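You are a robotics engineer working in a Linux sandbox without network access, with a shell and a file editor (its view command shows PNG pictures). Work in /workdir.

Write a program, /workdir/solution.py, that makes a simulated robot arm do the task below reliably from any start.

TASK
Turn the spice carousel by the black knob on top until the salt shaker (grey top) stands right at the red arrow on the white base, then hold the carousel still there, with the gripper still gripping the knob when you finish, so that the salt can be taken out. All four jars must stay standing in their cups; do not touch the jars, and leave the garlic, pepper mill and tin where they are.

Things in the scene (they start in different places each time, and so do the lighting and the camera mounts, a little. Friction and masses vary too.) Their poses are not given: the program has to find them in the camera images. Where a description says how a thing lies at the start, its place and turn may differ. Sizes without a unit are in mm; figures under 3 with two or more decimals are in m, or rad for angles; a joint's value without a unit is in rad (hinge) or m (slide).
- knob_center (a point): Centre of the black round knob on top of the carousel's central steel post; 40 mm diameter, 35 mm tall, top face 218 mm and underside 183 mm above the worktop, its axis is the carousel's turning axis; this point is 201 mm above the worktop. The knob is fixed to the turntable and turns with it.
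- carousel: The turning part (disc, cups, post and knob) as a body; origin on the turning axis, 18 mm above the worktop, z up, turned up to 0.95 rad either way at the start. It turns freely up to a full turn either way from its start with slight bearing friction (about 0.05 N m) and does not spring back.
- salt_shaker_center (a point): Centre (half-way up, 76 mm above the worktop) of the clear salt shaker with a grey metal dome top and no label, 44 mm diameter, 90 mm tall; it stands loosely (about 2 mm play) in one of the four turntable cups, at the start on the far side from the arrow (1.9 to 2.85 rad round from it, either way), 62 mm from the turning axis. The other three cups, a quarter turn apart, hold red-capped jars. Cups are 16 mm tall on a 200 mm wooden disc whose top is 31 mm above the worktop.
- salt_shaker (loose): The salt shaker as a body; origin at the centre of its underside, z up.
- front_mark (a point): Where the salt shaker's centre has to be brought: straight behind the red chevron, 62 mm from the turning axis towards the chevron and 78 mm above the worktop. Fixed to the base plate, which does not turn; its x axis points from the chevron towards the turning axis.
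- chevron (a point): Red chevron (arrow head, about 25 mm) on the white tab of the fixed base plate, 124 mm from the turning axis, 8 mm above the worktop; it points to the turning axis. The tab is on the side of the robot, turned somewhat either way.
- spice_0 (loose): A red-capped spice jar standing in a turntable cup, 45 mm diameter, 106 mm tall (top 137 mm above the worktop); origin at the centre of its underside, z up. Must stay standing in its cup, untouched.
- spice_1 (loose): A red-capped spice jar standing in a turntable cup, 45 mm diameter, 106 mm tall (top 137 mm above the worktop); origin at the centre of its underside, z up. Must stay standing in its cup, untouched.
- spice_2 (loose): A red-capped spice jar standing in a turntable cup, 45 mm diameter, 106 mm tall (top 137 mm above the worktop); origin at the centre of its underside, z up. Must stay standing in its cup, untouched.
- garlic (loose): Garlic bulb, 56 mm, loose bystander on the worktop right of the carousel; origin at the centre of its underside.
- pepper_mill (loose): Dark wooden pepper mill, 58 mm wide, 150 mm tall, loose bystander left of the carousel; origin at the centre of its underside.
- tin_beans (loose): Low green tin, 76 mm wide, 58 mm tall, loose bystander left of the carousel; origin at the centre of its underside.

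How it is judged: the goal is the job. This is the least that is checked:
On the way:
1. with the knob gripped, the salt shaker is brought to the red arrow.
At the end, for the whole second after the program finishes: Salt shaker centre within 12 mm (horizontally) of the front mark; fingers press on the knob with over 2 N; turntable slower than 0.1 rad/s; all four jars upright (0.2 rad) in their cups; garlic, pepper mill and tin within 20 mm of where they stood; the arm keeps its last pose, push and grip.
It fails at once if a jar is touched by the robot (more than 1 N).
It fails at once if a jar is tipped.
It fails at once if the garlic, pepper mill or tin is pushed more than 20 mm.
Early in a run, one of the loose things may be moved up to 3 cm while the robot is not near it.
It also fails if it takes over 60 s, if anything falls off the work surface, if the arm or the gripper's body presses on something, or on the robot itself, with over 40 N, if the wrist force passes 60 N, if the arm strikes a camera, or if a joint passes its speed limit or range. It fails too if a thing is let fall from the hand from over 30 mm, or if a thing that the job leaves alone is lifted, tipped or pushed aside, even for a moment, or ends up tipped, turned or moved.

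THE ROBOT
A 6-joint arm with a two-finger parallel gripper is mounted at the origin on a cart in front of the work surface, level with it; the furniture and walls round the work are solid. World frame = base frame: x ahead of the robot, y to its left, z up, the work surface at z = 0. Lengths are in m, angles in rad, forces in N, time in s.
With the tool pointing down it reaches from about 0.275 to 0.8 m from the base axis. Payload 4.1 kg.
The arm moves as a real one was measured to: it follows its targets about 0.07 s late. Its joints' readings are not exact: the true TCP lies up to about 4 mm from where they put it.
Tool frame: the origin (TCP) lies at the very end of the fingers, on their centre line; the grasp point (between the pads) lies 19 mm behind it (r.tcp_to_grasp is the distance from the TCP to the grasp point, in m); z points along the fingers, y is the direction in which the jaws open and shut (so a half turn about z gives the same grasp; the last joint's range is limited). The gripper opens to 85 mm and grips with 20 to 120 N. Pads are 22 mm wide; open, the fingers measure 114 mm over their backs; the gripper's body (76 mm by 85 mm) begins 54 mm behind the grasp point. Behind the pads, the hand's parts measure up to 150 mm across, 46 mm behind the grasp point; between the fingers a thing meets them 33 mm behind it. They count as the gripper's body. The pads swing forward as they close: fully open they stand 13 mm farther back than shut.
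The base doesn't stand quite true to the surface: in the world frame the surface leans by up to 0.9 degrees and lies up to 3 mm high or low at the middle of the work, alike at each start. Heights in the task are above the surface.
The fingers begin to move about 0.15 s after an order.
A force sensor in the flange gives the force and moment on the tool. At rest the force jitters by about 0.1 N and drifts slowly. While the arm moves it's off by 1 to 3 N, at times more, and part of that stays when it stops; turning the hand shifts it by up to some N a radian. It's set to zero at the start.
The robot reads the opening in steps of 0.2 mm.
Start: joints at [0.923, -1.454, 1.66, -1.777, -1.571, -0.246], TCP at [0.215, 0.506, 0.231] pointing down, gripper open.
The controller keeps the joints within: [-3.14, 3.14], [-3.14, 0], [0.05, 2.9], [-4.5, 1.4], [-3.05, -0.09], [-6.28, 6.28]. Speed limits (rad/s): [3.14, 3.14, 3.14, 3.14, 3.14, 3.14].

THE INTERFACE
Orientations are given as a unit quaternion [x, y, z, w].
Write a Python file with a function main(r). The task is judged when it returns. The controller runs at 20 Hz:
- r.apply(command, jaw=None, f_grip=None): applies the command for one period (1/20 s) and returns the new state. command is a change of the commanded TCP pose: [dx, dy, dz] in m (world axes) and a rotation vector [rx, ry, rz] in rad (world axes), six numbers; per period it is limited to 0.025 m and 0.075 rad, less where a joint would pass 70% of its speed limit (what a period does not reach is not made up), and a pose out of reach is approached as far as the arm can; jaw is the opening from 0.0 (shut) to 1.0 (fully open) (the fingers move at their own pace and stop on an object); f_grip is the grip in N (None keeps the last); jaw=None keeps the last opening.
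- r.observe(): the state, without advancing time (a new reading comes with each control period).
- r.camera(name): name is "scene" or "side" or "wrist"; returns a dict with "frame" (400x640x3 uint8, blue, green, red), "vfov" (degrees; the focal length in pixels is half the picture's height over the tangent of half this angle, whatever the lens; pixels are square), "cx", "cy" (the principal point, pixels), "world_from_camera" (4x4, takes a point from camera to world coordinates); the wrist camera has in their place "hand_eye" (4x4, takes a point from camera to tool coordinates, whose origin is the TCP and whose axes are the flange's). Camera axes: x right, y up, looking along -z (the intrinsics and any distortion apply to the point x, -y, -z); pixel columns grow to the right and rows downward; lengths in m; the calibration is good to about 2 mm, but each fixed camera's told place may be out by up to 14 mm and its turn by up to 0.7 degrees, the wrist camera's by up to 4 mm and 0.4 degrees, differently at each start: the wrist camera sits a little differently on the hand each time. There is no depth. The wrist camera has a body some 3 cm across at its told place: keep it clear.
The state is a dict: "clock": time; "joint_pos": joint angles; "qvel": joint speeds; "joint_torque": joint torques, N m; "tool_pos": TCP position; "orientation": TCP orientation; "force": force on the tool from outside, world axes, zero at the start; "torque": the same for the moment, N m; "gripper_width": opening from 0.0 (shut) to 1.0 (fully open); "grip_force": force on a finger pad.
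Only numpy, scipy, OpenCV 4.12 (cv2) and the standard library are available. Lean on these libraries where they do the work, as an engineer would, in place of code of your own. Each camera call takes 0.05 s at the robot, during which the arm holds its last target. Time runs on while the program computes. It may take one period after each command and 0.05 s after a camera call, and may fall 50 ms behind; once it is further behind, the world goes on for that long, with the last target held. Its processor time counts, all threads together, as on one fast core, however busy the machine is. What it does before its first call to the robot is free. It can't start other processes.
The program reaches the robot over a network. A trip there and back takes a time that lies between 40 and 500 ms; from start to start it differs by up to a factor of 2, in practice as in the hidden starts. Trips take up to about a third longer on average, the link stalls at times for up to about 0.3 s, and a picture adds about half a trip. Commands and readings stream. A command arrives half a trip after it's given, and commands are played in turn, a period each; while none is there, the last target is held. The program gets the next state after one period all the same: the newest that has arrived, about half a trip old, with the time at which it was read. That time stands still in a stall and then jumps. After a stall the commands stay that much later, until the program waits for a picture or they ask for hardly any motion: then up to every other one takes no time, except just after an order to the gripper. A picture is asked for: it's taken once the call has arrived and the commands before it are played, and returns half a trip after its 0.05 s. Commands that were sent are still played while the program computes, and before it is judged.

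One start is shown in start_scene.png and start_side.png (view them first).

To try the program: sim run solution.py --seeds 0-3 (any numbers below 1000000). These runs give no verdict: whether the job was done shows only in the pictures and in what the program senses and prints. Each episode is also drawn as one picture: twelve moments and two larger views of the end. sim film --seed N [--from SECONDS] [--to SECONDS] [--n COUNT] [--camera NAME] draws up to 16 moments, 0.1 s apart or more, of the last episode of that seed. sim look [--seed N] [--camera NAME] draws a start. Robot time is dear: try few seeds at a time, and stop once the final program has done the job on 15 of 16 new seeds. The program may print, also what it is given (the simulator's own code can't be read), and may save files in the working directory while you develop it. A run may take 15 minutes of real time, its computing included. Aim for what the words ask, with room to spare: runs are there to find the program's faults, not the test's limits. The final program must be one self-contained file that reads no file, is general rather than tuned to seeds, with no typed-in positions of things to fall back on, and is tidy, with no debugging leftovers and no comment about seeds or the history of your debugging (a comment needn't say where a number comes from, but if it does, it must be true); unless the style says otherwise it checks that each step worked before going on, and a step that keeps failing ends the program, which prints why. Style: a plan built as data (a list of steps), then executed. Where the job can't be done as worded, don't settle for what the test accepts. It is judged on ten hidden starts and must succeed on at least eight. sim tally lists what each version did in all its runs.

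View /workdir/start_scene.png

View /workdir/start_side.png

```bash
cd /workdir; ls -la; sim --help; sim run --help; sim look --help; nproc; python3 -V
```

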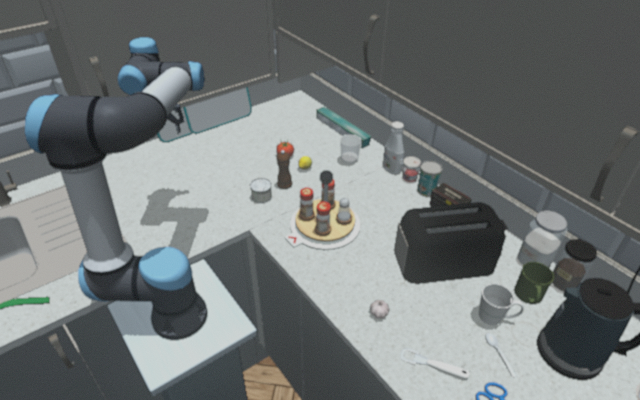

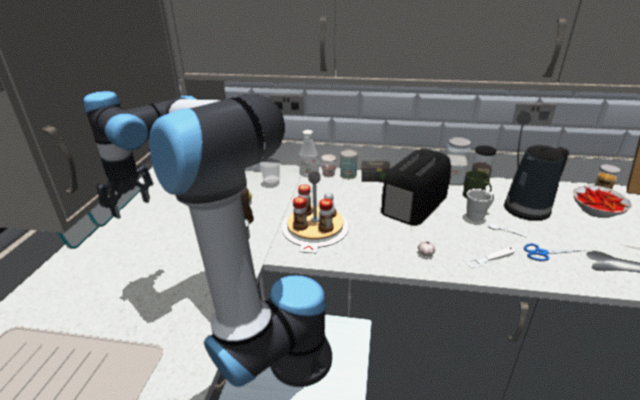

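```text
total 804
drwxr-xr-x  3 agent agent   4096 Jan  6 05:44 .
drwxr-xr-x 23 root  root    4096 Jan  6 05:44 ..
drwxr-xr-x  2 agent agent   4096 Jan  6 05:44 pics
-rw-r--r--  1 agent agent 392579 Jan  1  1970 start_scene.png
-rw-r--r--  1 agent agent 416940 Jan  1  1970 start_side.png
usage: sim [-h] {run,look,film,tally} ...

positional arguments:
  {run,look,film,tally}

options:
  -h, --help            show this help message and exit
usage: sim run [-h] [--seeds SEEDS] [--film] program

positional arguments:
  program

options:
  -h, --help     show this help message and exit
  --seeds SEEDS
  --film
usage: sim look [-h] [--seed SEED] [--camera CAMERA]

options:
  -h, --help       show this help message and exit
  --seed SEED
  --camera CAMERA
4
Python 3.13.15
```

```bash
cd /workdir; cat > probe.py <<'E'
import numpy as np, cv2, pickle, time
def main(r):
    s=r.observe(); print(s, r.tcp_to_grasp)
    d={}
    for n in ("scene","side","wrist"):
        c=r.camera(n); d[n]=c
        print(n,{k:(np.round(v,4) if k!='frame' else v.shape) for k,v in c.items()}, r.observe()['clock'])
    d['s']=s
    pickle.dump(d,open('probe_%d.pkl'%(int(d['scene']['frame'].sum())%10000),'wb'))
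E
sim run probe.py --seeds 0; sim look --seed 1; sim look --seed 2 --camera side;  sim look --seed 0 --camera wrist; ls . pics; python3 -c "import cv2,scipy;print(cv2.__version__,scipy.__version__)"
```

```text
seed 0: ran (2.54 s)
  peaks (forces smoothed over 0.04 s; joint_speed as a share of its limit): {'wrist_N': 0.04, 'joint_speed': 0.0}
  printed:
    {'clock': 0.0, 'joint_pos': array([ 0.922896, -1.4535  ,  1.660008, -1.777296, -1.5708  , -0.246108]), 'qvel': array([ 0.00118875, -0.0007342 , -0.00315273,  0.00014613, -0.00307395,
            0.0002272 ]), 'joint_torque': array([ 9.97126219e-02, -2.78360239e+01, -2.26822844e+01, -2.52327944e+00,
            6.90742347e-03,  4.54830197e-03]), 'tool_pos': array([0.21507302, 0.5061826 , 0.23130186]), 'orientation': array([ 8.33986978e-01,  5.51784125e-01, -3.31758542e-06,  3.11458091e-06]), 'force': array([0., 0., 0.]), 'torque': array([-3.29137431e-05, -4.63106880e-04,  2.80138168e-04]), 'grip_force': 0.0, 'gripper_width': 0.9991100702576111} 0.0187
    scene {'frame': (400, 640, 3), 'vfov': np.float64(45.0928), 'cx': np.float64(316.5535), 'cy': np.float64(204.3531), 'world_from_camera': array([[ 0.8031,  0.4055, -0.4366, -0.167 ],
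           [-0.5953,  0.5142, -0.6174, -0.8854],
           [-0.0259,  0.7557,  0.6544,  1.0985],
           [ 0.    ,  0.    ,  0.    ,  1.    ]])} 0.3
    side {'frame': (400, 640, 3), 'vfov': np.float64(51.6437), 'cx': np.float64(317.6936), 'cy': np.float64(200.8171), 'world_from_camera': array([[ 0.1451,  0.5272, -0.8373, -0.6318],
           [-0.9893,  0.0638, -0.1313, -0.1572],
           [-0.0158,  0.8474,  0.5308,  0.829 ],
           [ 0.    ,  0.    ,  0.    ,  1.    ]])} 0.7083
    wrist {'frame': (400, 640, 3), 'vfov': np.float64(54.7716), 'cx': np.float64(317.8251), 'cy': np.float64(192.937), 'hand_eye': array([[ 4.000e-04,  9.646e-01,  2.639e-01,  6.710e-02],
           [ 1.000e+00, -4.000e-04,  0.000e+00,  1.330e-02],
           [ 1.000e-04,  2.639e-01, -9.646e-01, -1.434e-01],
           [ 0.000e+00,  0.000e+00,  0.000e+00,  1.000e+00]])} 1.125
1 run
picture: /workdir/pics/look_1.png
picture: /workdir/pics/look_2.png
picture: /workdir/pics/look_3.png
.:
pics
probe.py
probe_8282.pkl
start_scene.png
start_side.png

pics:
look_1.png
look_2.png
look_3.png
4.12.0 1.16.1
```

View /workdir/pics/look_1.png

View /workdir/pics/look_2.png

View /workdir/pics/look_3.png

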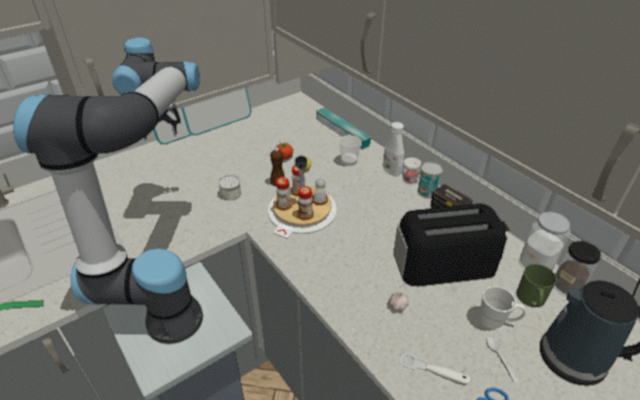

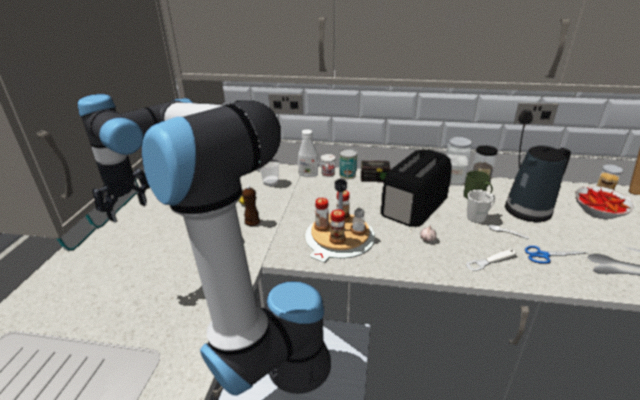

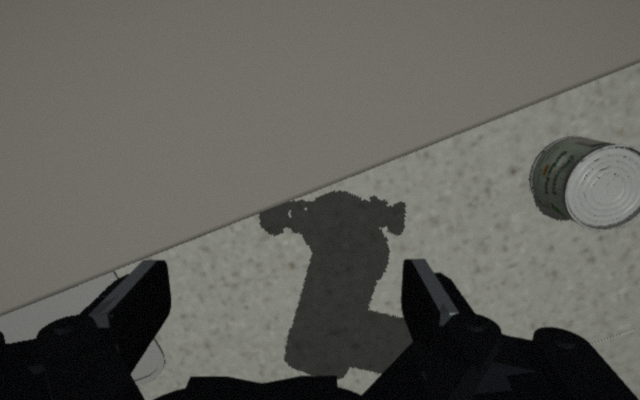

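```bash
cd /workdir; cat > geo.py <<'E'
import numpy as np, pickle, cv2, glob
from scipy.spatial.transform import Rotation as R
d=pickle.load(open('probe_8282.pkl','rb'))
T=np.eye(4);T[:3,:3]=R.from_quat(d['s']['orientation']).as_matrix();T[:3,3]=d['s']['tool_pos']
d['wrist']['world_from_camera']=T@d['wrist']['hand_eye']
def ray(n,u,v):
    c=d[n];f=200/np.tan(np.radians(c['vfov'])/2);M=c['world_from_camera']
    x=M[:3,:3]@[(u-c['cx'])/f,-(v-c['cy'])/f,-1];return M[:3,3],x/np.linalg.norm(x)
def pl(n,u,v,z):
    o,x=ray(n,u,v);return (o+x*(z-o[2])/x[2]).round(3)
if __name__=="__main__":
  for n in ('scene','side','wrist'): cv2.imwrite(f'pics/p_{n}.png',cv2.resize(d[n]['frame'],None,fx=2,fy=2,interpolation=cv2.INTER_CUBIC))
  print('knob',pl('scene',326,177,.21),pl('side',314,176,.21))
  print('chev',pl('scene',293,240,.008),pl('side',309,247,.008))
  print('corner',pl('scene',250,232,0),pl('side',263,265,0), pl('scene',300,90,0))
  for z in (.2,.25,.3,.35,.4,.45): print(z,'cab corner',pl('scene',277,78,z),pl('scene',280,30,z),pl('side',183,72,z),pl('side',600,92,z),pl('side',45,228,z),pl('wrist',0,313,z),pl('wrist',639,61,z))
E
python3 geo.py
```

View /workdir/pics/p_scene.png

```text
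knob [0.523 0.036 0.21 ] [0.488 0.029 0.21 ]
chev [0.398 0.05  0.008] [0.386 0.033 0.008]
corner [0.311 0.175 0.   ] [0.292 0.16  0.   ] [1.004 0.875 0.   ]
0.2 cab corner [0.777 0.7   0.2  ] [1.072 1.127 0.2  ] [1.663 0.982 0.2  ] [ 1.491 -1.199  0.2  ] [0.14  0.694 0.2  ] [0.06  0.524 0.2  ] [0.385 0.519 0.2  ]
0.25 cab corner [0.724 0.612 0.25 ] [1.003 1.015 0.25 ] [1.481 0.891 0.25 ] [ 1.323 -1.116  0.25 ] [0.079 0.627 0.25 ] [0.115 0.535 0.25 ] [0.347 0.531 0.25 ]
0.3 cab corner [0.672 0.523 0.3  ] [0.934 0.903 0.3  ] [1.298 0.801 0.3  ] [ 1.154 -1.033  0.3  ] [0.017 0.559 0.3  ] [0.171 0.546 0.3  ] [0.31  0.544 0.3  ]
0.35 cab corner [0.619 0.435 0.35 ] [0.865 0.791 0.35 ] [1.116 0.71  0.35 ] [ 0.985 -0.951  0.35 ] [-0.044  0.491  0.35 ] [0.226 0.557 0.35 ] [0.272 0.557 0.35 ]
0.4 cab corner [0.567 0.347 0.4  ] [0.796 0.679 0.4  ] [0.933 0.62  0.4  ] [ 0.816 -0.868  0.4  ] [-0.105  0.423  0.4  ] [0.282 0.568 0.4  ] [0.235 0.569 0.4  ]
0.45 cab corner [0.514 0.259 0.45 ] [0.727 0.567 0.45 ] [0.751 0.529 0.45 ] [ 0.648 -0.785  0.45 ] [-0.167  0.356  0.45 ] [0.337 0.58  0.45 ] [0.197 0.582 0.45 ]
```

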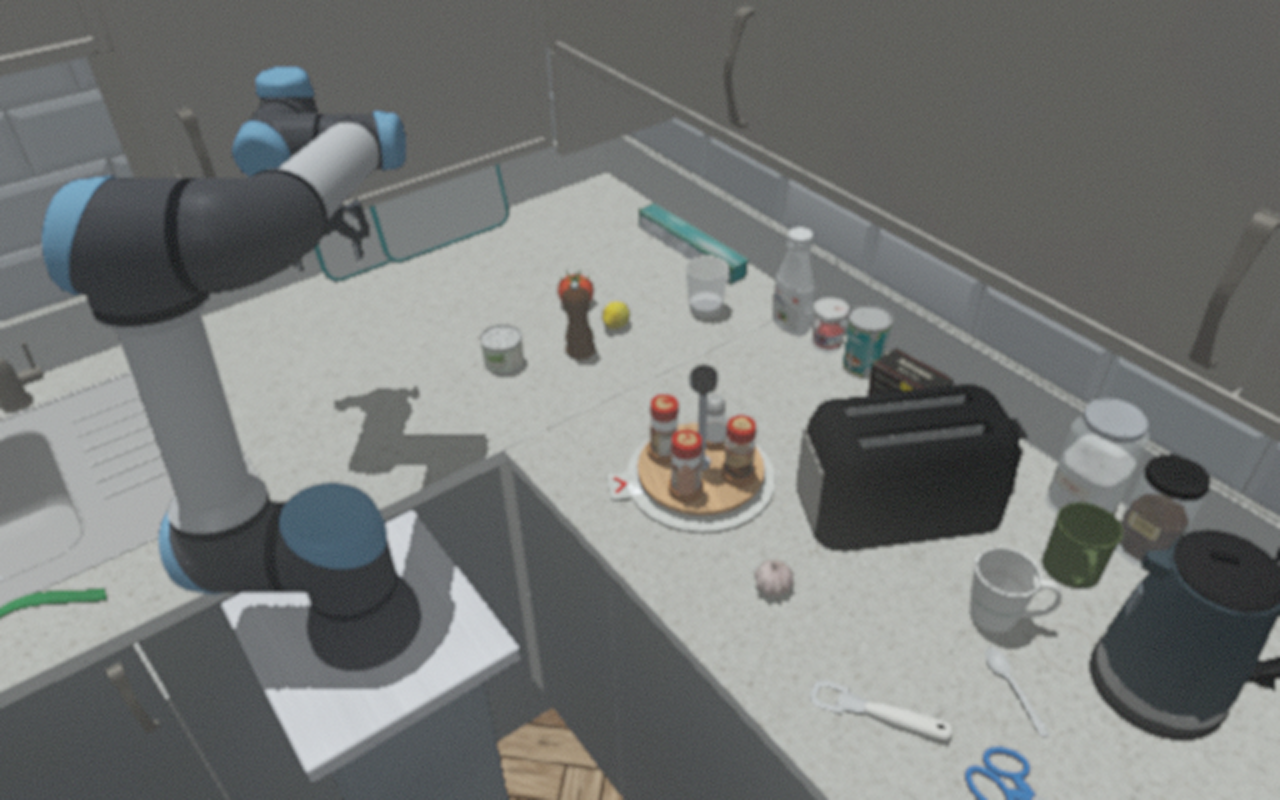

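```bash
cd /workdir; mkdir -p data; cat > collect.py <<'E'
import numpy as np, cv2, pickle
from scipy.spatial.transform import Rotation as R
def project(c,M,P):
    f=200/np.tan(np.radians(c['vfov'])/2); p=(P-M[:3,3])@M[:3,:3]
    return np.stack([c['cx']+f*p[...,0]/-p[...,2],c['cy']-f*p[...,1]/-p[...,2]],-1)
def masks(im):
    h,s,v=cv2.split(cv2.cvtColor(im,cv2.COLOR_BGR2HSV))
    return dict(red=((h<8)|(h>172))&(s>120)&(v>45),wood=(h>=9)&(h<28)&(s>70)&(v>70),dark=v<70)
def coarse(cams):
    st=.004
    X,Y=np.meshgrid(np.arange(.2,.9,st),np.arange(-.6,.6,st)); tot=0
    k=np.hypot(*np.mgrid[-26:27,-26:27])*st
    for c in cams:
        m=masks(c['frame']); sc=1
        for n,z,a,b in (('wood',.028,.075,.1),('red',.13,.04,.085),('dark',.2,0,.018)):
            uv=project(c,c['world_from_camera'],np.dstack([X,Y,X*0+z])).astype('f4')
            K=((k>=a)&(k<=b)).astype('f4')
            sc=sc*np.clip(cv2.filter2D(cv2.remap(m[n].astype('f4'),uv,None,1),-1,K/K.sum()),0,1)
        i=sc.argmax(); print(X.flat[i],Y.flat[i],sc.max()); tot=tot+cv2.GaussianBlur(sc,(0,0),4)
    i=tot.argmax(); return np.array([X.flat[i],Y.flat[i]])
def down(t): return R.from_euler('xz',[np.pi,t])
def main(r):
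    log=[r.camera('scene'),r.camera('side')]
    c=coarse(log); print(c)
    s=r.observe(); P=s['tool_pos'].copy(); x=R.from_quat(s['orientation']).apply([1,0,0]); Y=np.arctan2(x[1],x[0])
    def go(p,y):
        nonlocal P,Y
        p=np.array(p); n=int(max(np.linalg.norm(p-P)/.015,abs(y-Y)/.065)*1.57)+6
        for w in np.diff((1-np.cos(np.linspace(0,np.pi,n+1)))/2): r.apply([*(w*(p-P)),0,0,w*(y-Y)])
        P,Y=p,y
        for _ in range(6): r.apply(np.zeros(6))
        cam=r.camera('wrist'); cam['s']=s=r.observe(); log.append(cam); print(s['clock'],s['tool_pos']-P,s['force'],abs(s['qvel']).max())
    go([c[0],c[1]-.02,.33],np.pi/2)
    for y in (np.pi*.75,np.pi/4,-np.pi/4,-np.pi*.75): go([*c,.26],y)
    pickle.dump(log,open('data/c_%d.pkl'%(int(log[0]['frame'].sum())%10000),'wb'))
E
python3 -c "
import collect,pickle
d=pickle.load(open('probe_8282.pkl','rb'));print(collect.coarse([d['scene'],d['side']]))" && sim run collect.py --seeds 0-2
cat > mont.py <<'E'
import pickle,glob,cv2,numpy as np
L=[pickle.load(open(f,'rb')) for f in sorted(glob.glob('data/c_*'))]
cv2.imwrite('pics/m.png',np.hstack([np.vstack([c['frame'] for c in l[2:6]]) for l in L]))
E
python3 mont.py
```

View /workdir/pics/m.png

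```text
0.5520000000000003 -0.04799999999999949 0.07202645
0.5120000000000002 -0.055999999999999495 0.15923508
[ 0.524 -0.052]
seed 0: ran (17.13 s)
  peaks (forces smoothed over 0.04 s; joint_speed as a share of its limit): {'wrist_N': 0.62, 'joint_speed': 0.36}
  printed:
    0.5520000000000003 -0.04799999999999949 0.07202645
    0.5120000000000002 -0.055999999999999495 0.15923508
    [ 0.524 -0.052]
    5.1833 [5.84895646e-07 1.00731387e-06 1.73602281e-06] [-3.55999482  0.61013722 -0.34401682] 0.00202967373385987
    7.0917 [2.11933260e-06 6.98233610e-06 3.67471606e-06] [-8.89264832 -3.18040333  0.17291693] 0.0023090143537906594
    9.9667 [4.05008278e-06 2.76339964e-06 4.87474016e-06] [ 2.64486536 -1.50477146  0.03176459] 0.002313223267109916
    12.8417 [9.75242874e-07 3.90748532e-06 3.67470842e-06] [  5.40961909 -12.51573114   0.51536024] 0.0008810145444873327
    15.7167 [-2.09961053e-06  5.05157601e-06  2.47471606e-06] [ -5.98573083 -15.27104579   0.34721625] 0.001986265689919664
seed 1: ran (16.12 s)
  peaks (forces smoothed over 0.04 s; joint_speed as a share of its limit): {'wrist_N': 0.52, 'joint_speed': 0.36}
  printed:
    0.5440000000000003 0.1760000000000007 0.126263
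    0.5240000000000002 0.1560000000000007 0.20474446
    [0.532 0.164]
    4.2417 [-1.46020172e-06 -1.23137852e-06  3.61609511e-06] [ 1.1890348  2.6985187 -0.2730325] 0.002178048721123976
    6.1333 [ 7.01027514e-08 -9.48224191e-07  2.64084619e-06] [2.26257308 5.89652065 0.57988012] 0.0022009741618235724
    9.0 [-1.71447882e-06  2.16009751e-06  2.64083856e-06] [-1.8779517  -0.89072687  0.72125857] 0.0015142292561873712
    11.85 [6.40349421e-08 2.25969862e-06 8.20117115e-07] [-8.24132041  2.88224217  0.61513507] 0.003025052280612835
    14.7 [-3.82797717e-06  2.04173646e-06 -5.04319458e-06] [-4.54466079  9.97833278  0.39681959] 0.002241438378547314
seed 2: ran (16.9 s)
  peaks (forces smoothed over 0.04 s; joint_speed as a share of its limit): {'wrist_N': 0.32, 'joint_speed': 0.36}
  printed:
    0.5160000000000002 -0.01599999999999946 0.16543421
    0.5360000000000003 -0.019999999999999463 0.16708565
    [ 0.528 -0.016]
    5.0 [-4.77795756e-06 -7.97297397e-07 -9.50889855e-06] [0.23585963 1.24481759 0.17451638] 0.0020210553394718923
    6.9083 [-4.47772377e-06 -7.14489978e-07 -6.38890423e-06] [-0.51640082  1.85332338  0.27425644] 0.001911040137223089
    9.7667 [-2.2589179e-06 -4.7893171e-06 -5.1889195e-06] [-0.30494029 -0.76979091  0.55298547] 0.0029459832789734495
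    12.625 [-5.21372702e-06  2.47463154e-06 -6.38891186e-06] [-3.10720875 -0.61914817  0.37299064] 0.002801512440921884
    15.4833 [-5.40573534e-06 -3.86130474e-06 -6.38891186e-06] [-3.39180657  2.40757447  0.64776208] 0.0016292090953261781
seed 0 drawn, picture: /workdir/pics/film_4_0.png
seed 1 drawn, picture: /workdir/pics/film_4_1.png
seed 2 drawn, picture: /workdir/pics/film_4_2.png
3 run
```

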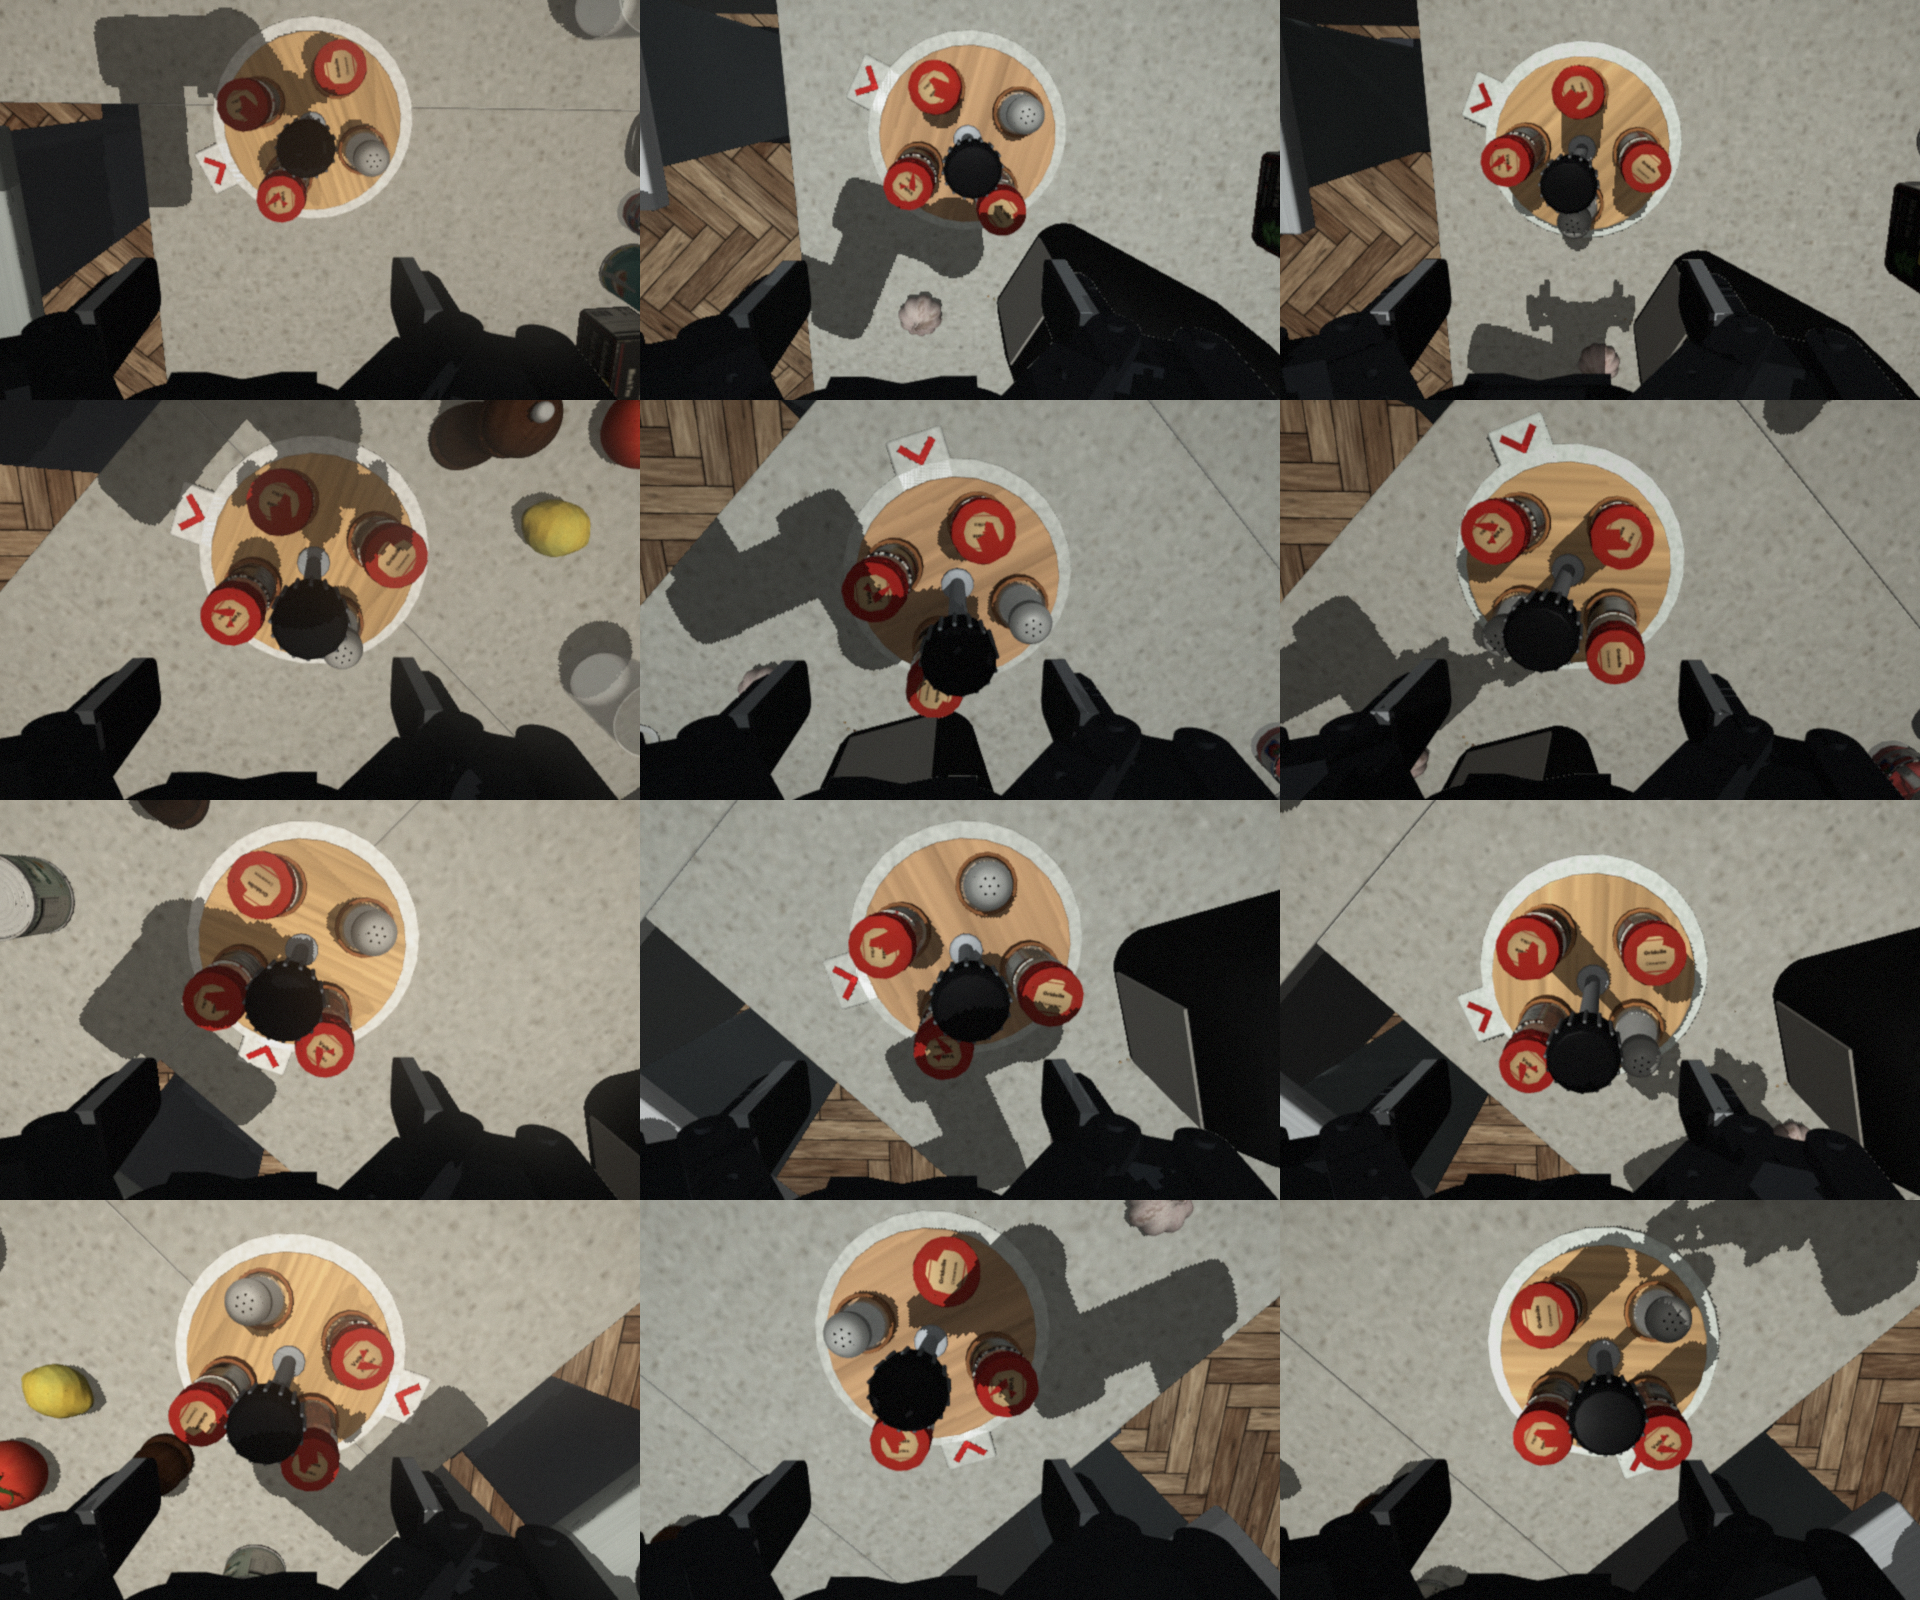

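```bash
cd /workdir; cat > solution.py <<'E'
"""Turn the spice carousel by its knob until the salt shaker stands at the red arrow.

The fixed cameras find the carousel roughly. The wrist camera then views it from above at
several turns of the hand, which cancels the camera's mounting error and gives the carousel's
axis relative to the hand's own. The hand grips the knob on that axis and turns about it.
"""
from collections import namedtuple

import cv2
import numpy as np
from scipy.ndimage import map_coordinates
from scipy.optimize import least_squares
from scipy.spatial.transform import Rotation

# The carousel (m): heights above the worktop, radii, and distances from the axis (orbits).
KNOB_Z, KNOB_TOP_Z, KNOB_RADIUS = 0.201, 0.218, 0.020
DISC_Z, DISC_RADIUS = 0.031, 0.100
CAP_Z, SALT_Z, JAR_RADIUS, CUP_ORBIT = 0.135, 0.076, 0.022, 0.062
ARROW_Z, ARROW_ORBIT = 0.008, 0.124
CAP_TURNS = np.pi / 2 * np.arange(1, 4)     # from the salt to the red-capped jars

# The robot and its motion.
PERIOD = 0.05
REACH = 0.8
JAW_SPAN = 0.085
OVERVIEW_Z, SURVEY_Z = 0.32, 0.26           # TCP heights
SURVEY_YAWS = (2.7, 1.3, -0.1, -1.5)
TRAVEL_SPEED, APPROACH_SPEED = 0.4, 0.08    # peak, m/s
FREE_SPIN, KNOB_SPIN = 1.35, 0.7            # peak, rad/s
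GRIP_FORCE = 40.0
FORCE_LIMIT = 30.0
BEARING_TOLERANCE = 0.03                    # rad, about 2 mm at the salt

Step = namedtuple("Step", "name action tries")


class StepFailed(Exception):
    """A step's check did not pass; the step may be tried again."""


class Blocked(Exception):
    """The hand met a force that makes it unsafe to go on."""


def require(condition, reason):
    if not condition:
        raise StepFailed(reason)


# ---------------------------------------------------------------- geometry

def wrap(angle):
    return (angle + np.pi) % (2 * np.pi) - np.pi


def heading(angle):
    return np.stack([np.cos(angle), np.sin(angle)], axis=-1)


def bearing(vector):
    return np.arctan2(vector[1], vector[0])


class TurningFit:
    """Splits xy readings taken at several yaws into a fixed part and one turning with the hand."""

    def __init__(self, yaws, readings):
        design = np.vstack([self.rows(yaw) for yaw in yaws])
        self.parts = np.linalg.lstsq(design, np.ravel(readings), rcond=None)[0]
        self.fixed = self.parts[:2]
        self.misfit = np.abs(design @ self.parts - np.ravel(readings)).max()

    @staticmethod
    def rows(yaw):
        c, s = heading(yaw)
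        return np.array([[1, 0, c, -s], [0, 1, s, c]])

    def at(self, yaw):
        return self.rows(yaw) @ self.parts


def fit_sightings(name, sightings):
    """Fits {yaw: xy or None}, leaving out one sighting if it disagrees with the others."""
    yaws = [yaw for yaw, point in sightings.items() if point is not None]
    require(len(yaws) >= 3, f"the {name} was seen in only {len(yaws)} views")

    def fit_to(chosen):
        return TurningFit(chosen, [sightings[yaw] for yaw in chosen])

    fit = fit_to(yaws)
    if fit.misfit > 0.0007 and len(yaws) > 3:
        fit = min((fit_to(yaws[:i] + yaws[i + 1:]) for i in range(len(yaws))),
                  key=lambda candidate: candidate.misfit)
    require(fit.misfit < 0.0015, f"the views of the {name} differ by {fit.misfit * 1e3:.1f} mm")
    return fit


# ---------------------------------------------------------------- vision

class View:
    """A picture with its camera's pose, sorted into colour masks."""

    def __init__(self, shot, world_from_camera):
        frame = shot["frame"]
        self.axes, self.eye = world_from_camera[:3, :3], world_from_camera[:3, 3]
        self.focal = frame.shape[0] / 2 / np.tan(np.radians(shot["vfov"]) / 2)
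        self.principal = np.array([shot["cx"], shot["cy"]])

        # The pale worktop fills the bright part of each picture and serves as white.
        grey = frame.mean(axis=2)
        white = np.median(frame[grey >= np.percentile(grey, 70)], axis=0)
        balanced = cv2.GaussianBlur((frame / np.maximum(white, 1)).astype(np.float32), (0, 0), 0.7)
        hue, saturation, value = cv2.split(cv2.cvtColor(balanced, cv2.COLOR_BGR2HSV))
        chroma = saturation * value
        black = (value < 0.24) & (chroma < 0.08)
        self.masks = {
            "black": black,
            "red": ((hue < 14) | (hue > 340)) & (saturation > 0.45) & (chroma > 0.1),
            "wood": (hue > 18) & (hue < 55) & (saturation > 0.25) & (chroma > 0.08),
            "grey": (saturation < 0.25) & ~black,
        }

    def project(self, points):
        local = (points - self.eye) @ self.axes
        depth = np.maximum(-local[..., 2:], 1e-3)
        return self.principal + self.focal * local[..., :2] * [1, -1] / depth


class Layer:
    """One colour mask of a view, redrawn to scale on a square of a level plane."""

    def __init__(self, view, colour, height, centre, half_width, cell):
        ticks = np.arange(-half_width, half_width, cell)
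        self.cell = cell
        self.xy = np.dstack(np.meshgrid(ticks, ticks)) + centre
        pixels = view.project(np.dstack([self.xy, np.full(self.xy.shape[:2], height)]))
        self.image = cv2.remap(view.masks[colour].astype(np.float32), pixels.astype(np.float32),
                               None, cv2.INTER_LINEAR)

    def to_world(self, cells):
        return self.xy[0, 0] + np.asarray(cells) * self.cell

    def sample(self, image, points):
        return map_coordinates(image, ((points - self.xy[0, 0]) / self.cell).T[::-1], order=1)

    def cover(self, inner, outer):
        """For each cell, the share of the ring round it that has the colour."""
        n = int(outer / self.cell) + 1
        distance = np.hypot(*np.mgrid[-n:n + 1, -n:n + 1]) * self.cell
        ring = ((distance >= inner) & (distance <= outer)).astype(np.float32)
        return cv2.filter2D(self.image, -1, ring / ring.sum(), borderType=cv2.BORDER_CONSTANT)

    def peak(self, score):
        return self.xy[np.unravel_index(score.argmax(), score.shape)]

    def binary(self):
        return (self.image > 0.5).astype(np.uint8)

    def edge_points(self):
        contours, _ = cv2.findContours(self.binary(), cv2.RETR_LIST, cv2.CHAIN_APPROX_NONE)
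        return self.to_world(np.vstack(contours)[:, 0]) if contours else np.empty((0, 2))


def fit_circle(points, centre, radius, least_arc):
    """Centre of a circle through edge points, or None if they cover under least_arc rad of it."""
    def gaps(middle, subset):
        return np.linalg.norm(subset - middle, axis=1) - radius

    for band in (0.006, 0.003, 0.002):
        near = points[np.abs(gaps(centre, points)) < band]
        if len(near) < 20:
            return None
        centre = least_squares(gaps, centre, args=(near,), loss="cauchy", f_scale=band / 3,
                               x_scale=0.001).x
    counts, _ = np.histogram(bearing((near - centre).T), bins=72, range=(-np.pi, np.pi))
    return centre if np.mean(counts > 0) * 2 * np.pi >= least_arc else None


def find_carousel(views):
    """Rough axis, from afar: a black knob over red caps over a wooden disc, ahead of the robot."""
    parts = (("wood", DISC_Z, 0.075, DISC_RADIUS),
             ("red", CAP_Z, CUP_ORBIT - JAR_RADIUS, CUP_ORBIT + JAR_RADIUS),
             ("black", KNOB_Z, 0, KNOB_RADIUS))
    score = 0
    for view in views:
        covers = []
        for colour, height, inner, outer in parts:
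            layer = Layer(view, colour, height, (0, 0), REACH + DISC_RADIUS, 0.005)
            covers.append(layer.cover(inner, outer))
        wood, red, black = covers
        score = score + cv2.GaussianBlur(wood * red * (0.3 + black), (0, 0), 3)
    score *= (layer.xy[..., 0] > 0) & (np.linalg.norm(layer.xy, axis=2) < REACH)
    return layer.peak(score) if score.max() > 0.015 else None


def find_disc(view, guess):
    layer = Layer(view, "wood", DISC_Z, guess, 0.18, 0.0008)
    score = (layer.cover(DISC_RADIUS - 0.012, DISC_RADIUS)
             - layer.cover(DISC_RADIUS, DISC_RADIUS + 0.012))
    return fit_circle(layer.edge_points(), layer.peak(score), DISC_RADIUS, 2.5)


def find_knob(view, guess):
    """Centre of the knob's top, from the side of its outline that faces away from the camera."""
    layer = Layer(view, "black", KNOB_TOP_Z, guess, 0.04, 0.0003)
    away = heading(bearing(guess - view.eye[:2]))
    points = layer.edge_points()
    return fit_circle(points[(points - guess) @ away > -0.005], guess, KNOB_RADIUS, 1.8)


def find_salt_cup(views, centres):
    """Bearing of the one cup without a red cap, or None."""
    angles = np.radians(np.arange(360))
    profiles = []
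    for view, centre in zip(views, centres):
        layer = Layer(view, "red", CAP_Z, centre, DISC_RADIUS, 0.001)
        profiles.append(layer.sample(layer.cover(0.7 * JAR_RADIUS, JAR_RADIUS),
                                     centre + CUP_ORBIT * heading(angles)))
    redness = np.mean(profiles, axis=0)
    others = np.interp(angles[:, None] + CAP_TURNS, angles, redness, period=2 * np.pi)
    best = np.argmax(others.sum(axis=1) - redness)
    return wrap(angles[best]) if others[best].min() > redness[best] + 0.25 else None


def find_arrow(view, centre, salt_bearing):
    """Bearing of the red chevron from the axis, or None."""
    layer = Layer(view, "red", ARROW_Z, centre, 0.16, 0.001)
    scale = (view.eye[2] - ARROW_Z) / (view.eye[2] - CAP_Z)
    for cap in centre + CUP_ORBIT * heading(salt_bearing + CAP_TURNS):
        hidden = view.eye[:2] + scale * (cap - view.eye[:2])
        layer.image[np.linalg.norm(layer.xy - hidden, axis=2) < scale * (JAR_RADIUS + 0.004)] = 0
    _, _, stats, centroids = cv2.connectedComponentsWithStats(layer.binary())
    areas = stats[:, cv2.CC_STAT_AREA] * layer.cell ** 2
    offsets = layer.to_world(centroids) - centre
    fitting = ((areas > 110e-6) & (areas < 450e-6)
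               & (np.abs(np.linalg.norm(offsets, axis=1) - ARROW_ORBIT) < 0.012))
    return bearing(offsets[np.argmax(areas * fitting)]) if fitting.any() else None


def find_salt(view, guess):
    """Centre of the grey shaker against the wood, seen from straight above, or None."""
    layer = Layer(view, "grey", SALT_Z, guess, 0.06, 0.0005)
    score = layer.cover(0, 1.05 * JAR_RADIUS) - layer.cover(1.05 * JAR_RADIUS, 1.4 * JAR_RADIUS)
    return layer.peak(score) if score.max() > 0.4 else None


# ---------------------------------------------------------------- the arm

class Arm:
    """Keeps the commanded pose of the downward hand: a position, a small tilt and a yaw."""

    def __init__(self, robot):
        self.robot = robot
        self.state = robot.observe()
        self.position = np.array(self.state["tool_pos"])
        self.rotation = Rotation.from_quat(self.state["orientation"])
        self.yaw = bearing(self.rotation.apply([1, 0, 0]))
        self.tilt = np.zeros(3)
        self.camera_yaw = None      # bearing of the camera from the TCP, less the hand's yaw
        self.force_bias = None

    def tare(self, yaws, forces):
        """Learns what the force sensor reads at each yaw when nothing is touched."""
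        forces = np.array(forces)
        self.force_bias = TurningFit(yaws, forces[:, :2]), forces[:, 2].mean()

    def contact_force(self):
        level, vertical = self.force_bias
        yaw = bearing(Rotation.from_quat(self.state["orientation"]).apply([1, 0, 0]))
        return self.state["force"] - np.append(level.at(yaw), vertical)

    def tick(self, command=(0, 0, 0, 0, 0, 0), **gripper):
        self.state = self.robot.apply(np.array(command, dtype=float), **gripper)
        if self.force_bias is not None:
            force = np.linalg.norm(self.contact_force())
            if force > FORCE_LIMIT:
                raise Blocked(f"{force:.0f} N on the hand")

    def wait_for(self, condition, reason, periods=1, timeout=3.0):
        """Holds the pose until the condition is true of that many new readings in a row."""
        run = 0
        for _ in range(round(timeout / PERIOD)):
            before = self.state["clock"]
            self.tick()
            if self.state["clock"] > before:
                run = run + 1 if condition() else 0
            if run >= periods:
                return
        raise StepFailed(reason)

    def arrived(self):
        turn = Rotation.from_quat(self.state["orientation"]) * self.rotation.inv()
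        return (np.linalg.norm(self.state["tool_pos"] - self.position) < 0.002
                and turn.magnitude() < 0.01 and np.abs(self.state["qvel"]).max() < 0.02)

    def move(self, position, yaw, tilt=None, speed=TRAVEL_SPEED, spin=FREE_SPIN):
        """Moves in a straight line, easing in and out, and waits for the arm to arrive."""
        start = np.r_[self.position, self.tilt, self.yaw]
        change = np.r_[position, self.tilt if tilt is None else tilt, yaw] - start
        duration = np.pi / 2 * max(np.linalg.norm(change[:3]) / speed, abs(change[6]) / spin, 0.4)
        for phase in np.linspace(0, np.pi, int(duration / PERIOD) + 2)[1:]:
            pose = start + change * (1 - np.cos(phase)) / 2
            rotation = Rotation.from_rotvec(pose[3:6]) * Rotation.from_euler("xz", [np.pi, pose[6]])
            command = np.r_[pose[:3] - self.position, (rotation * self.rotation.inv()).as_rotvec()]
            self.position, self.tilt, self.yaw = pose[:3], pose[3:6], pose[6]
            self.rotation = rotation
            self.tick(command)
        self.wait_for(self.arrived, "the arm did not reach its target")

    def opening(self):
        return self.state["gripper_width"] * JAW_SPAN

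    def look(self):
        shot = self.robot.camera("wrist")
        self.state = self.robot.observe()
        hand_eye = np.asarray(shot["hand_eye"])
        self.camera_yaw = -bearing(hand_eye[:2, 3])
        tool = np.eye(4)
        tool[:3, :3] = Rotation.from_quat(self.state["orientation"]).as_matrix()
        tool[:3, 3] = self.state["tool_pos"]
        return View(shot, tool @ hand_eye)


# ---------------------------------------------------------------- the job

class Job:
    """The plan's actions and what they learn. Each raises StepFailed unless it worked."""

    def __init__(self, robot):
        self.robot = robot
        self.arm = Arm(robot)
        self.centre = None          # xy of the carousel's axis at the knob
        self.axis = None            # its upward direction
        self.salt_bearing = None
        self.arrow_bearing = None

    def locate(self):
        shots = [self.robot.camera(name) for name in ("scene", "side")]
        self.centre = find_carousel([View(s, np.asarray(s["world_from_camera"])) for s in shots])
        require(self.centre is not None, "the fixed cameras do not show the carousel")

    def overview(self):
        self.arm.move([*self.centre, OVERVIEW_Z], SURVEY_YAWS[0])
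        disc = find_disc(self.arm.look(), self.centre)
        require(disc is not None, "the wrist camera does not show the wooden disc")
        self.centre = disc

    def survey(self):
        views, forces = {}, []
        for yaw in sorted(SURVEY_YAWS, key=lambda other: abs(other - self.arm.yaw)):
            self.arm.move([*self.centre, SURVEY_Z], yaw)
            views[yaw] = self.arm.look()
            forces.append(self.arm.state["force"])
        self.measure(views)
        self.arm.tare(list(views), forces)

    def measure(self, views):
        """Works out the axis and the bearings of salt and arrow from {yaw: view}."""
        disc = fit_sightings("disc", {y: find_disc(v, self.centre) for y, v in views.items()})
        knob = fit_sightings("knob", {y: find_knob(v, disc.at(y)) for y, v in views.items()})
        lean = (knob.fixed - disc.fixed) / (KNOB_TOP_Z - DISC_Z)
        require(np.linalg.norm(lean) < 0.035, "the knob was not found over the disc's centre")

        centres = [disc.at(yaw) for yaw in views]
        salt = find_salt_cup(views.values(), centres)
        require(salt is not None, "three red caps and one other jar were not found")
        arrows = [find_arrow(view, centre, salt) for view, centre in zip(views.values(), centres)]
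        arrows = np.array([arrow for arrow in arrows if arrow is not None])
        require(len(arrows) > 0, "the red arrow was not found")
        agreeing = max((arrows[np.abs(wrap(arrows - arrow)) < 0.06] for arrow in arrows), key=len)
        require(len(agreeing) > len(arrows) / 2, "the views disagree about the red arrow")

        self.centre = knob.fixed
        self.axis = np.append(lean, 1) / np.sqrt(1 + lean @ lean)
        self.salt_bearing, self.arrow_bearing = salt, bearing(heading(agreeing).sum(axis=0))

    def on_axis(self, height):
        return np.append(self.centre, KNOB_TOP_Z) + self.axis * (height - KNOB_TOP_Z)

    def line_up(self):
        """Puts the hand on the carousel's axis, with the camera over the salt."""
        self.arm.move(self.on_axis(SURVEY_Z), self.salt_bearing - self.arm.camera_yaw,
                      tilt=np.cross([0, 0, 1], self.axis))

    def descend(self):
        self.arm.move(self.on_axis(KNOB_Z - self.robot.tcp_to_grasp), self.arm.yaw,
                      speed=APPROACH_SPEED)

    def gripping(self):
        return (abs(self.arm.opening() - 2 * KNOB_RADIUS) < 0.006
                and self.arm.state["grip_force"] > GRIP_FORCE / 4)

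    def grip(self):
        self.arm.tick(jaw=1.0)
        self.arm.wait_for(lambda: self.arm.opening() > 0.9 * JAW_SPAN, "the jaws did not open")
        self.arm.tick(jaw=0.0, f_grip=GRIP_FORCE)
        self.arm.wait_for(self.gripping, "the fingers did not close on the knob", periods=5)

    def sight_salt(self):
        view = self.arm.look()
        disc = find_disc(view, self.centre)
        require(disc is not None, "the wrist camera does not show the wooden disc")
        salt = find_salt(view, disc + CUP_ORBIT * heading(self.arm.yaw + self.arm.camera_yaw))
        require(salt is not None and abs(np.linalg.norm(salt - disc) - CUP_ORBIT) < 0.008,
                "the salt shaker is not seen in its cup below the camera")
        self.salt_bearing = bearing(salt - disc)

    def turn_left_to_do(self):
        return wrap(self.arrow_bearing - self.salt_bearing)

    def turn(self):
        require(self.gripping(), "the grip on the knob was lost")
        angle = self.turn_left_to_do()
        self.salt_bearing += angle
        self.arm.move(self.arm.position, self.arm.yaw + angle, spin=KNOB_SPIN)
        self.sight_salt()
        require(abs(self.turn_left_to_do()) < BEARING_TOLERANCE,
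                f"the salt is {self.turn_left_to_do():.3f} rad from the arrow")

    def hold(self):
        self.arm.wait_for(lambda: self.gripping() and self.arm.arrived(),
                          "the knob is not held still", periods=10)


PLAN = [
    Step("find the carousel", Job.locate, tries=3),
    Step("view it from above", Job.overview, tries=2),
    Step("measure the axis, the salt and the arrow", Job.survey, tries=2),
    Step("line the hand up with the axis", Job.line_up, tries=2),
    Step("lower the fingers round the knob", Job.descend, tries=2),
    Step("grip the knob", Job.grip, tries=2),
    Step("confirm where the salt is", Job.sight_salt, tries=3),
    Step("turn the salt to the arrow", Job.turn, tries=4),
    Step("hold the carousel still", Job.hold, tries=2),
]


def run_step(step, job):
    for attempt in range(1, step.tries + 1):
        try:
            step.action(job)
            return True
        except StepFailed as reason:
            print(f"'{step.name}' failed (try {attempt} of {step.tries}): {reason}")
        except Blocked as reason:
            print(f"'{step.name}' was blocked: {reason}")
            break
    return False


def main(r):
    job = Job(r)
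    for step in PLAN:
        if not run_step(step, job):
            print(f"Stopped: could not {step.name}.")
            return
    miss = abs(job.turn_left_to_do()) * CUP_ORBIT
    print(f"Done: the salt is {miss * 1e3:.1f} mm round from the arrow; "
          f"the knob is held with {job.arm.state['grip_force']:.0f} N.")
E
cat > off.py <<'E'
import pickle,glob,time,numpy as np,cv2,solution as S
from scipy.spatial.transform import Rotation as R
np.set_printoptions(precision=4,suppress=True)
def view(c):
    if 'hand_eye' not in c: return S.View(c,c['world_from_camera'])
    T=np.eye(4);T[:3,:3]=R.from_quat(c['s']['orientation']).as_matrix();T[:3,3]=c['s']['tool_pos']
    v=S.View(c,T@c['hand_eye']); v.yaw=S.bearing(T[:2,0]); return v
def paint(v):
    o=np.zeros((400,640,3),'u1')+np.uint8([255,0,0])
    for k,c in dict(grey=(200,200,200),wood=(0,200,255),red=(0,0,255),black=(0,0,0)).items(): o[v.masks[k]]=c
    return o
if __name__=='__main__':
  cols=[]
  for f in sorted(glob.glob('data/c_*')):
    t=time.time();V=[view(c) for c in pickle.load(open(f,'rb'))]
    c=S.find_carousel(V[:2]); d=S.find_disc(V[2],c); print(c,d)
    D=S.fit_sightings('d',{v.yaw:S.find_disc(v,d) for v in V[3:]}); K=S.fit_sightings('k',{v.yaw:S.find_knob(v,D.at(v.yaw)) for v in V[3:]})
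    print(D.parts,D.misfit,K.parts,K.misfit)
    s=S.find_salt_cup(V[3:],[D.at(v.yaw) for v in V[3:]]); print(s,[S.find_arrow(v,D.at(v.yaw),s) for v in V[3:]],time.time()-t)
    cols.append(np.vstack([paint(V[i]) for i in (0,3,4,5)]))
  cv2.imwrite('pics/m.png',np.hstack(cols))
E
python3 off.py
```

View /workdir/pics/m.png

```text
[0.525 0.16 ] [0.5372 0.1689]
[ 0.5406  0.1722 -0.0032  0.0032] 0.00016704509910236975 [0.5389 0.1731 0.0001 0.0023] 0.0002764960414527451
-0.4363323129985819 [np.float64(-2.7079534943878945), np.float64(-2.7040650650879994), np.float64(-2.700210162141451), np.float64(-2.701253187343558)] 0.49632906913757324
[ 0.51  -0.055] [ 0.5476 -0.0614]
[ 0.5477 -0.0581 -0.003   0.0002] 3.90860862594794e-05 [ 0.5457 -0.0564 -0.0017 -0.0011] 0.00015298590107042792
0.48869219055841207 [np.float64(2.6491394357247877), np.float64(2.6521250655884163), np.float64(2.6481699622760524), np.float64(2.648538734031657)] 0.4708690643310547
[ 0.525 -0.02 ] [ 0.5224 -0.037 ]
[ 0.5206 -0.0333 -0.0038 -0.0012] 0.00019899209965634768 [ 0.5193 -0.0314 -0.0011 -0.001 ] 0.0002804136573253402
-1.6057029118347828 [np.float64(2.7097650982444472), np.float64(2.7113333631850547), None, np.float64(2.721222297752473)] 0.4472544193267822
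```

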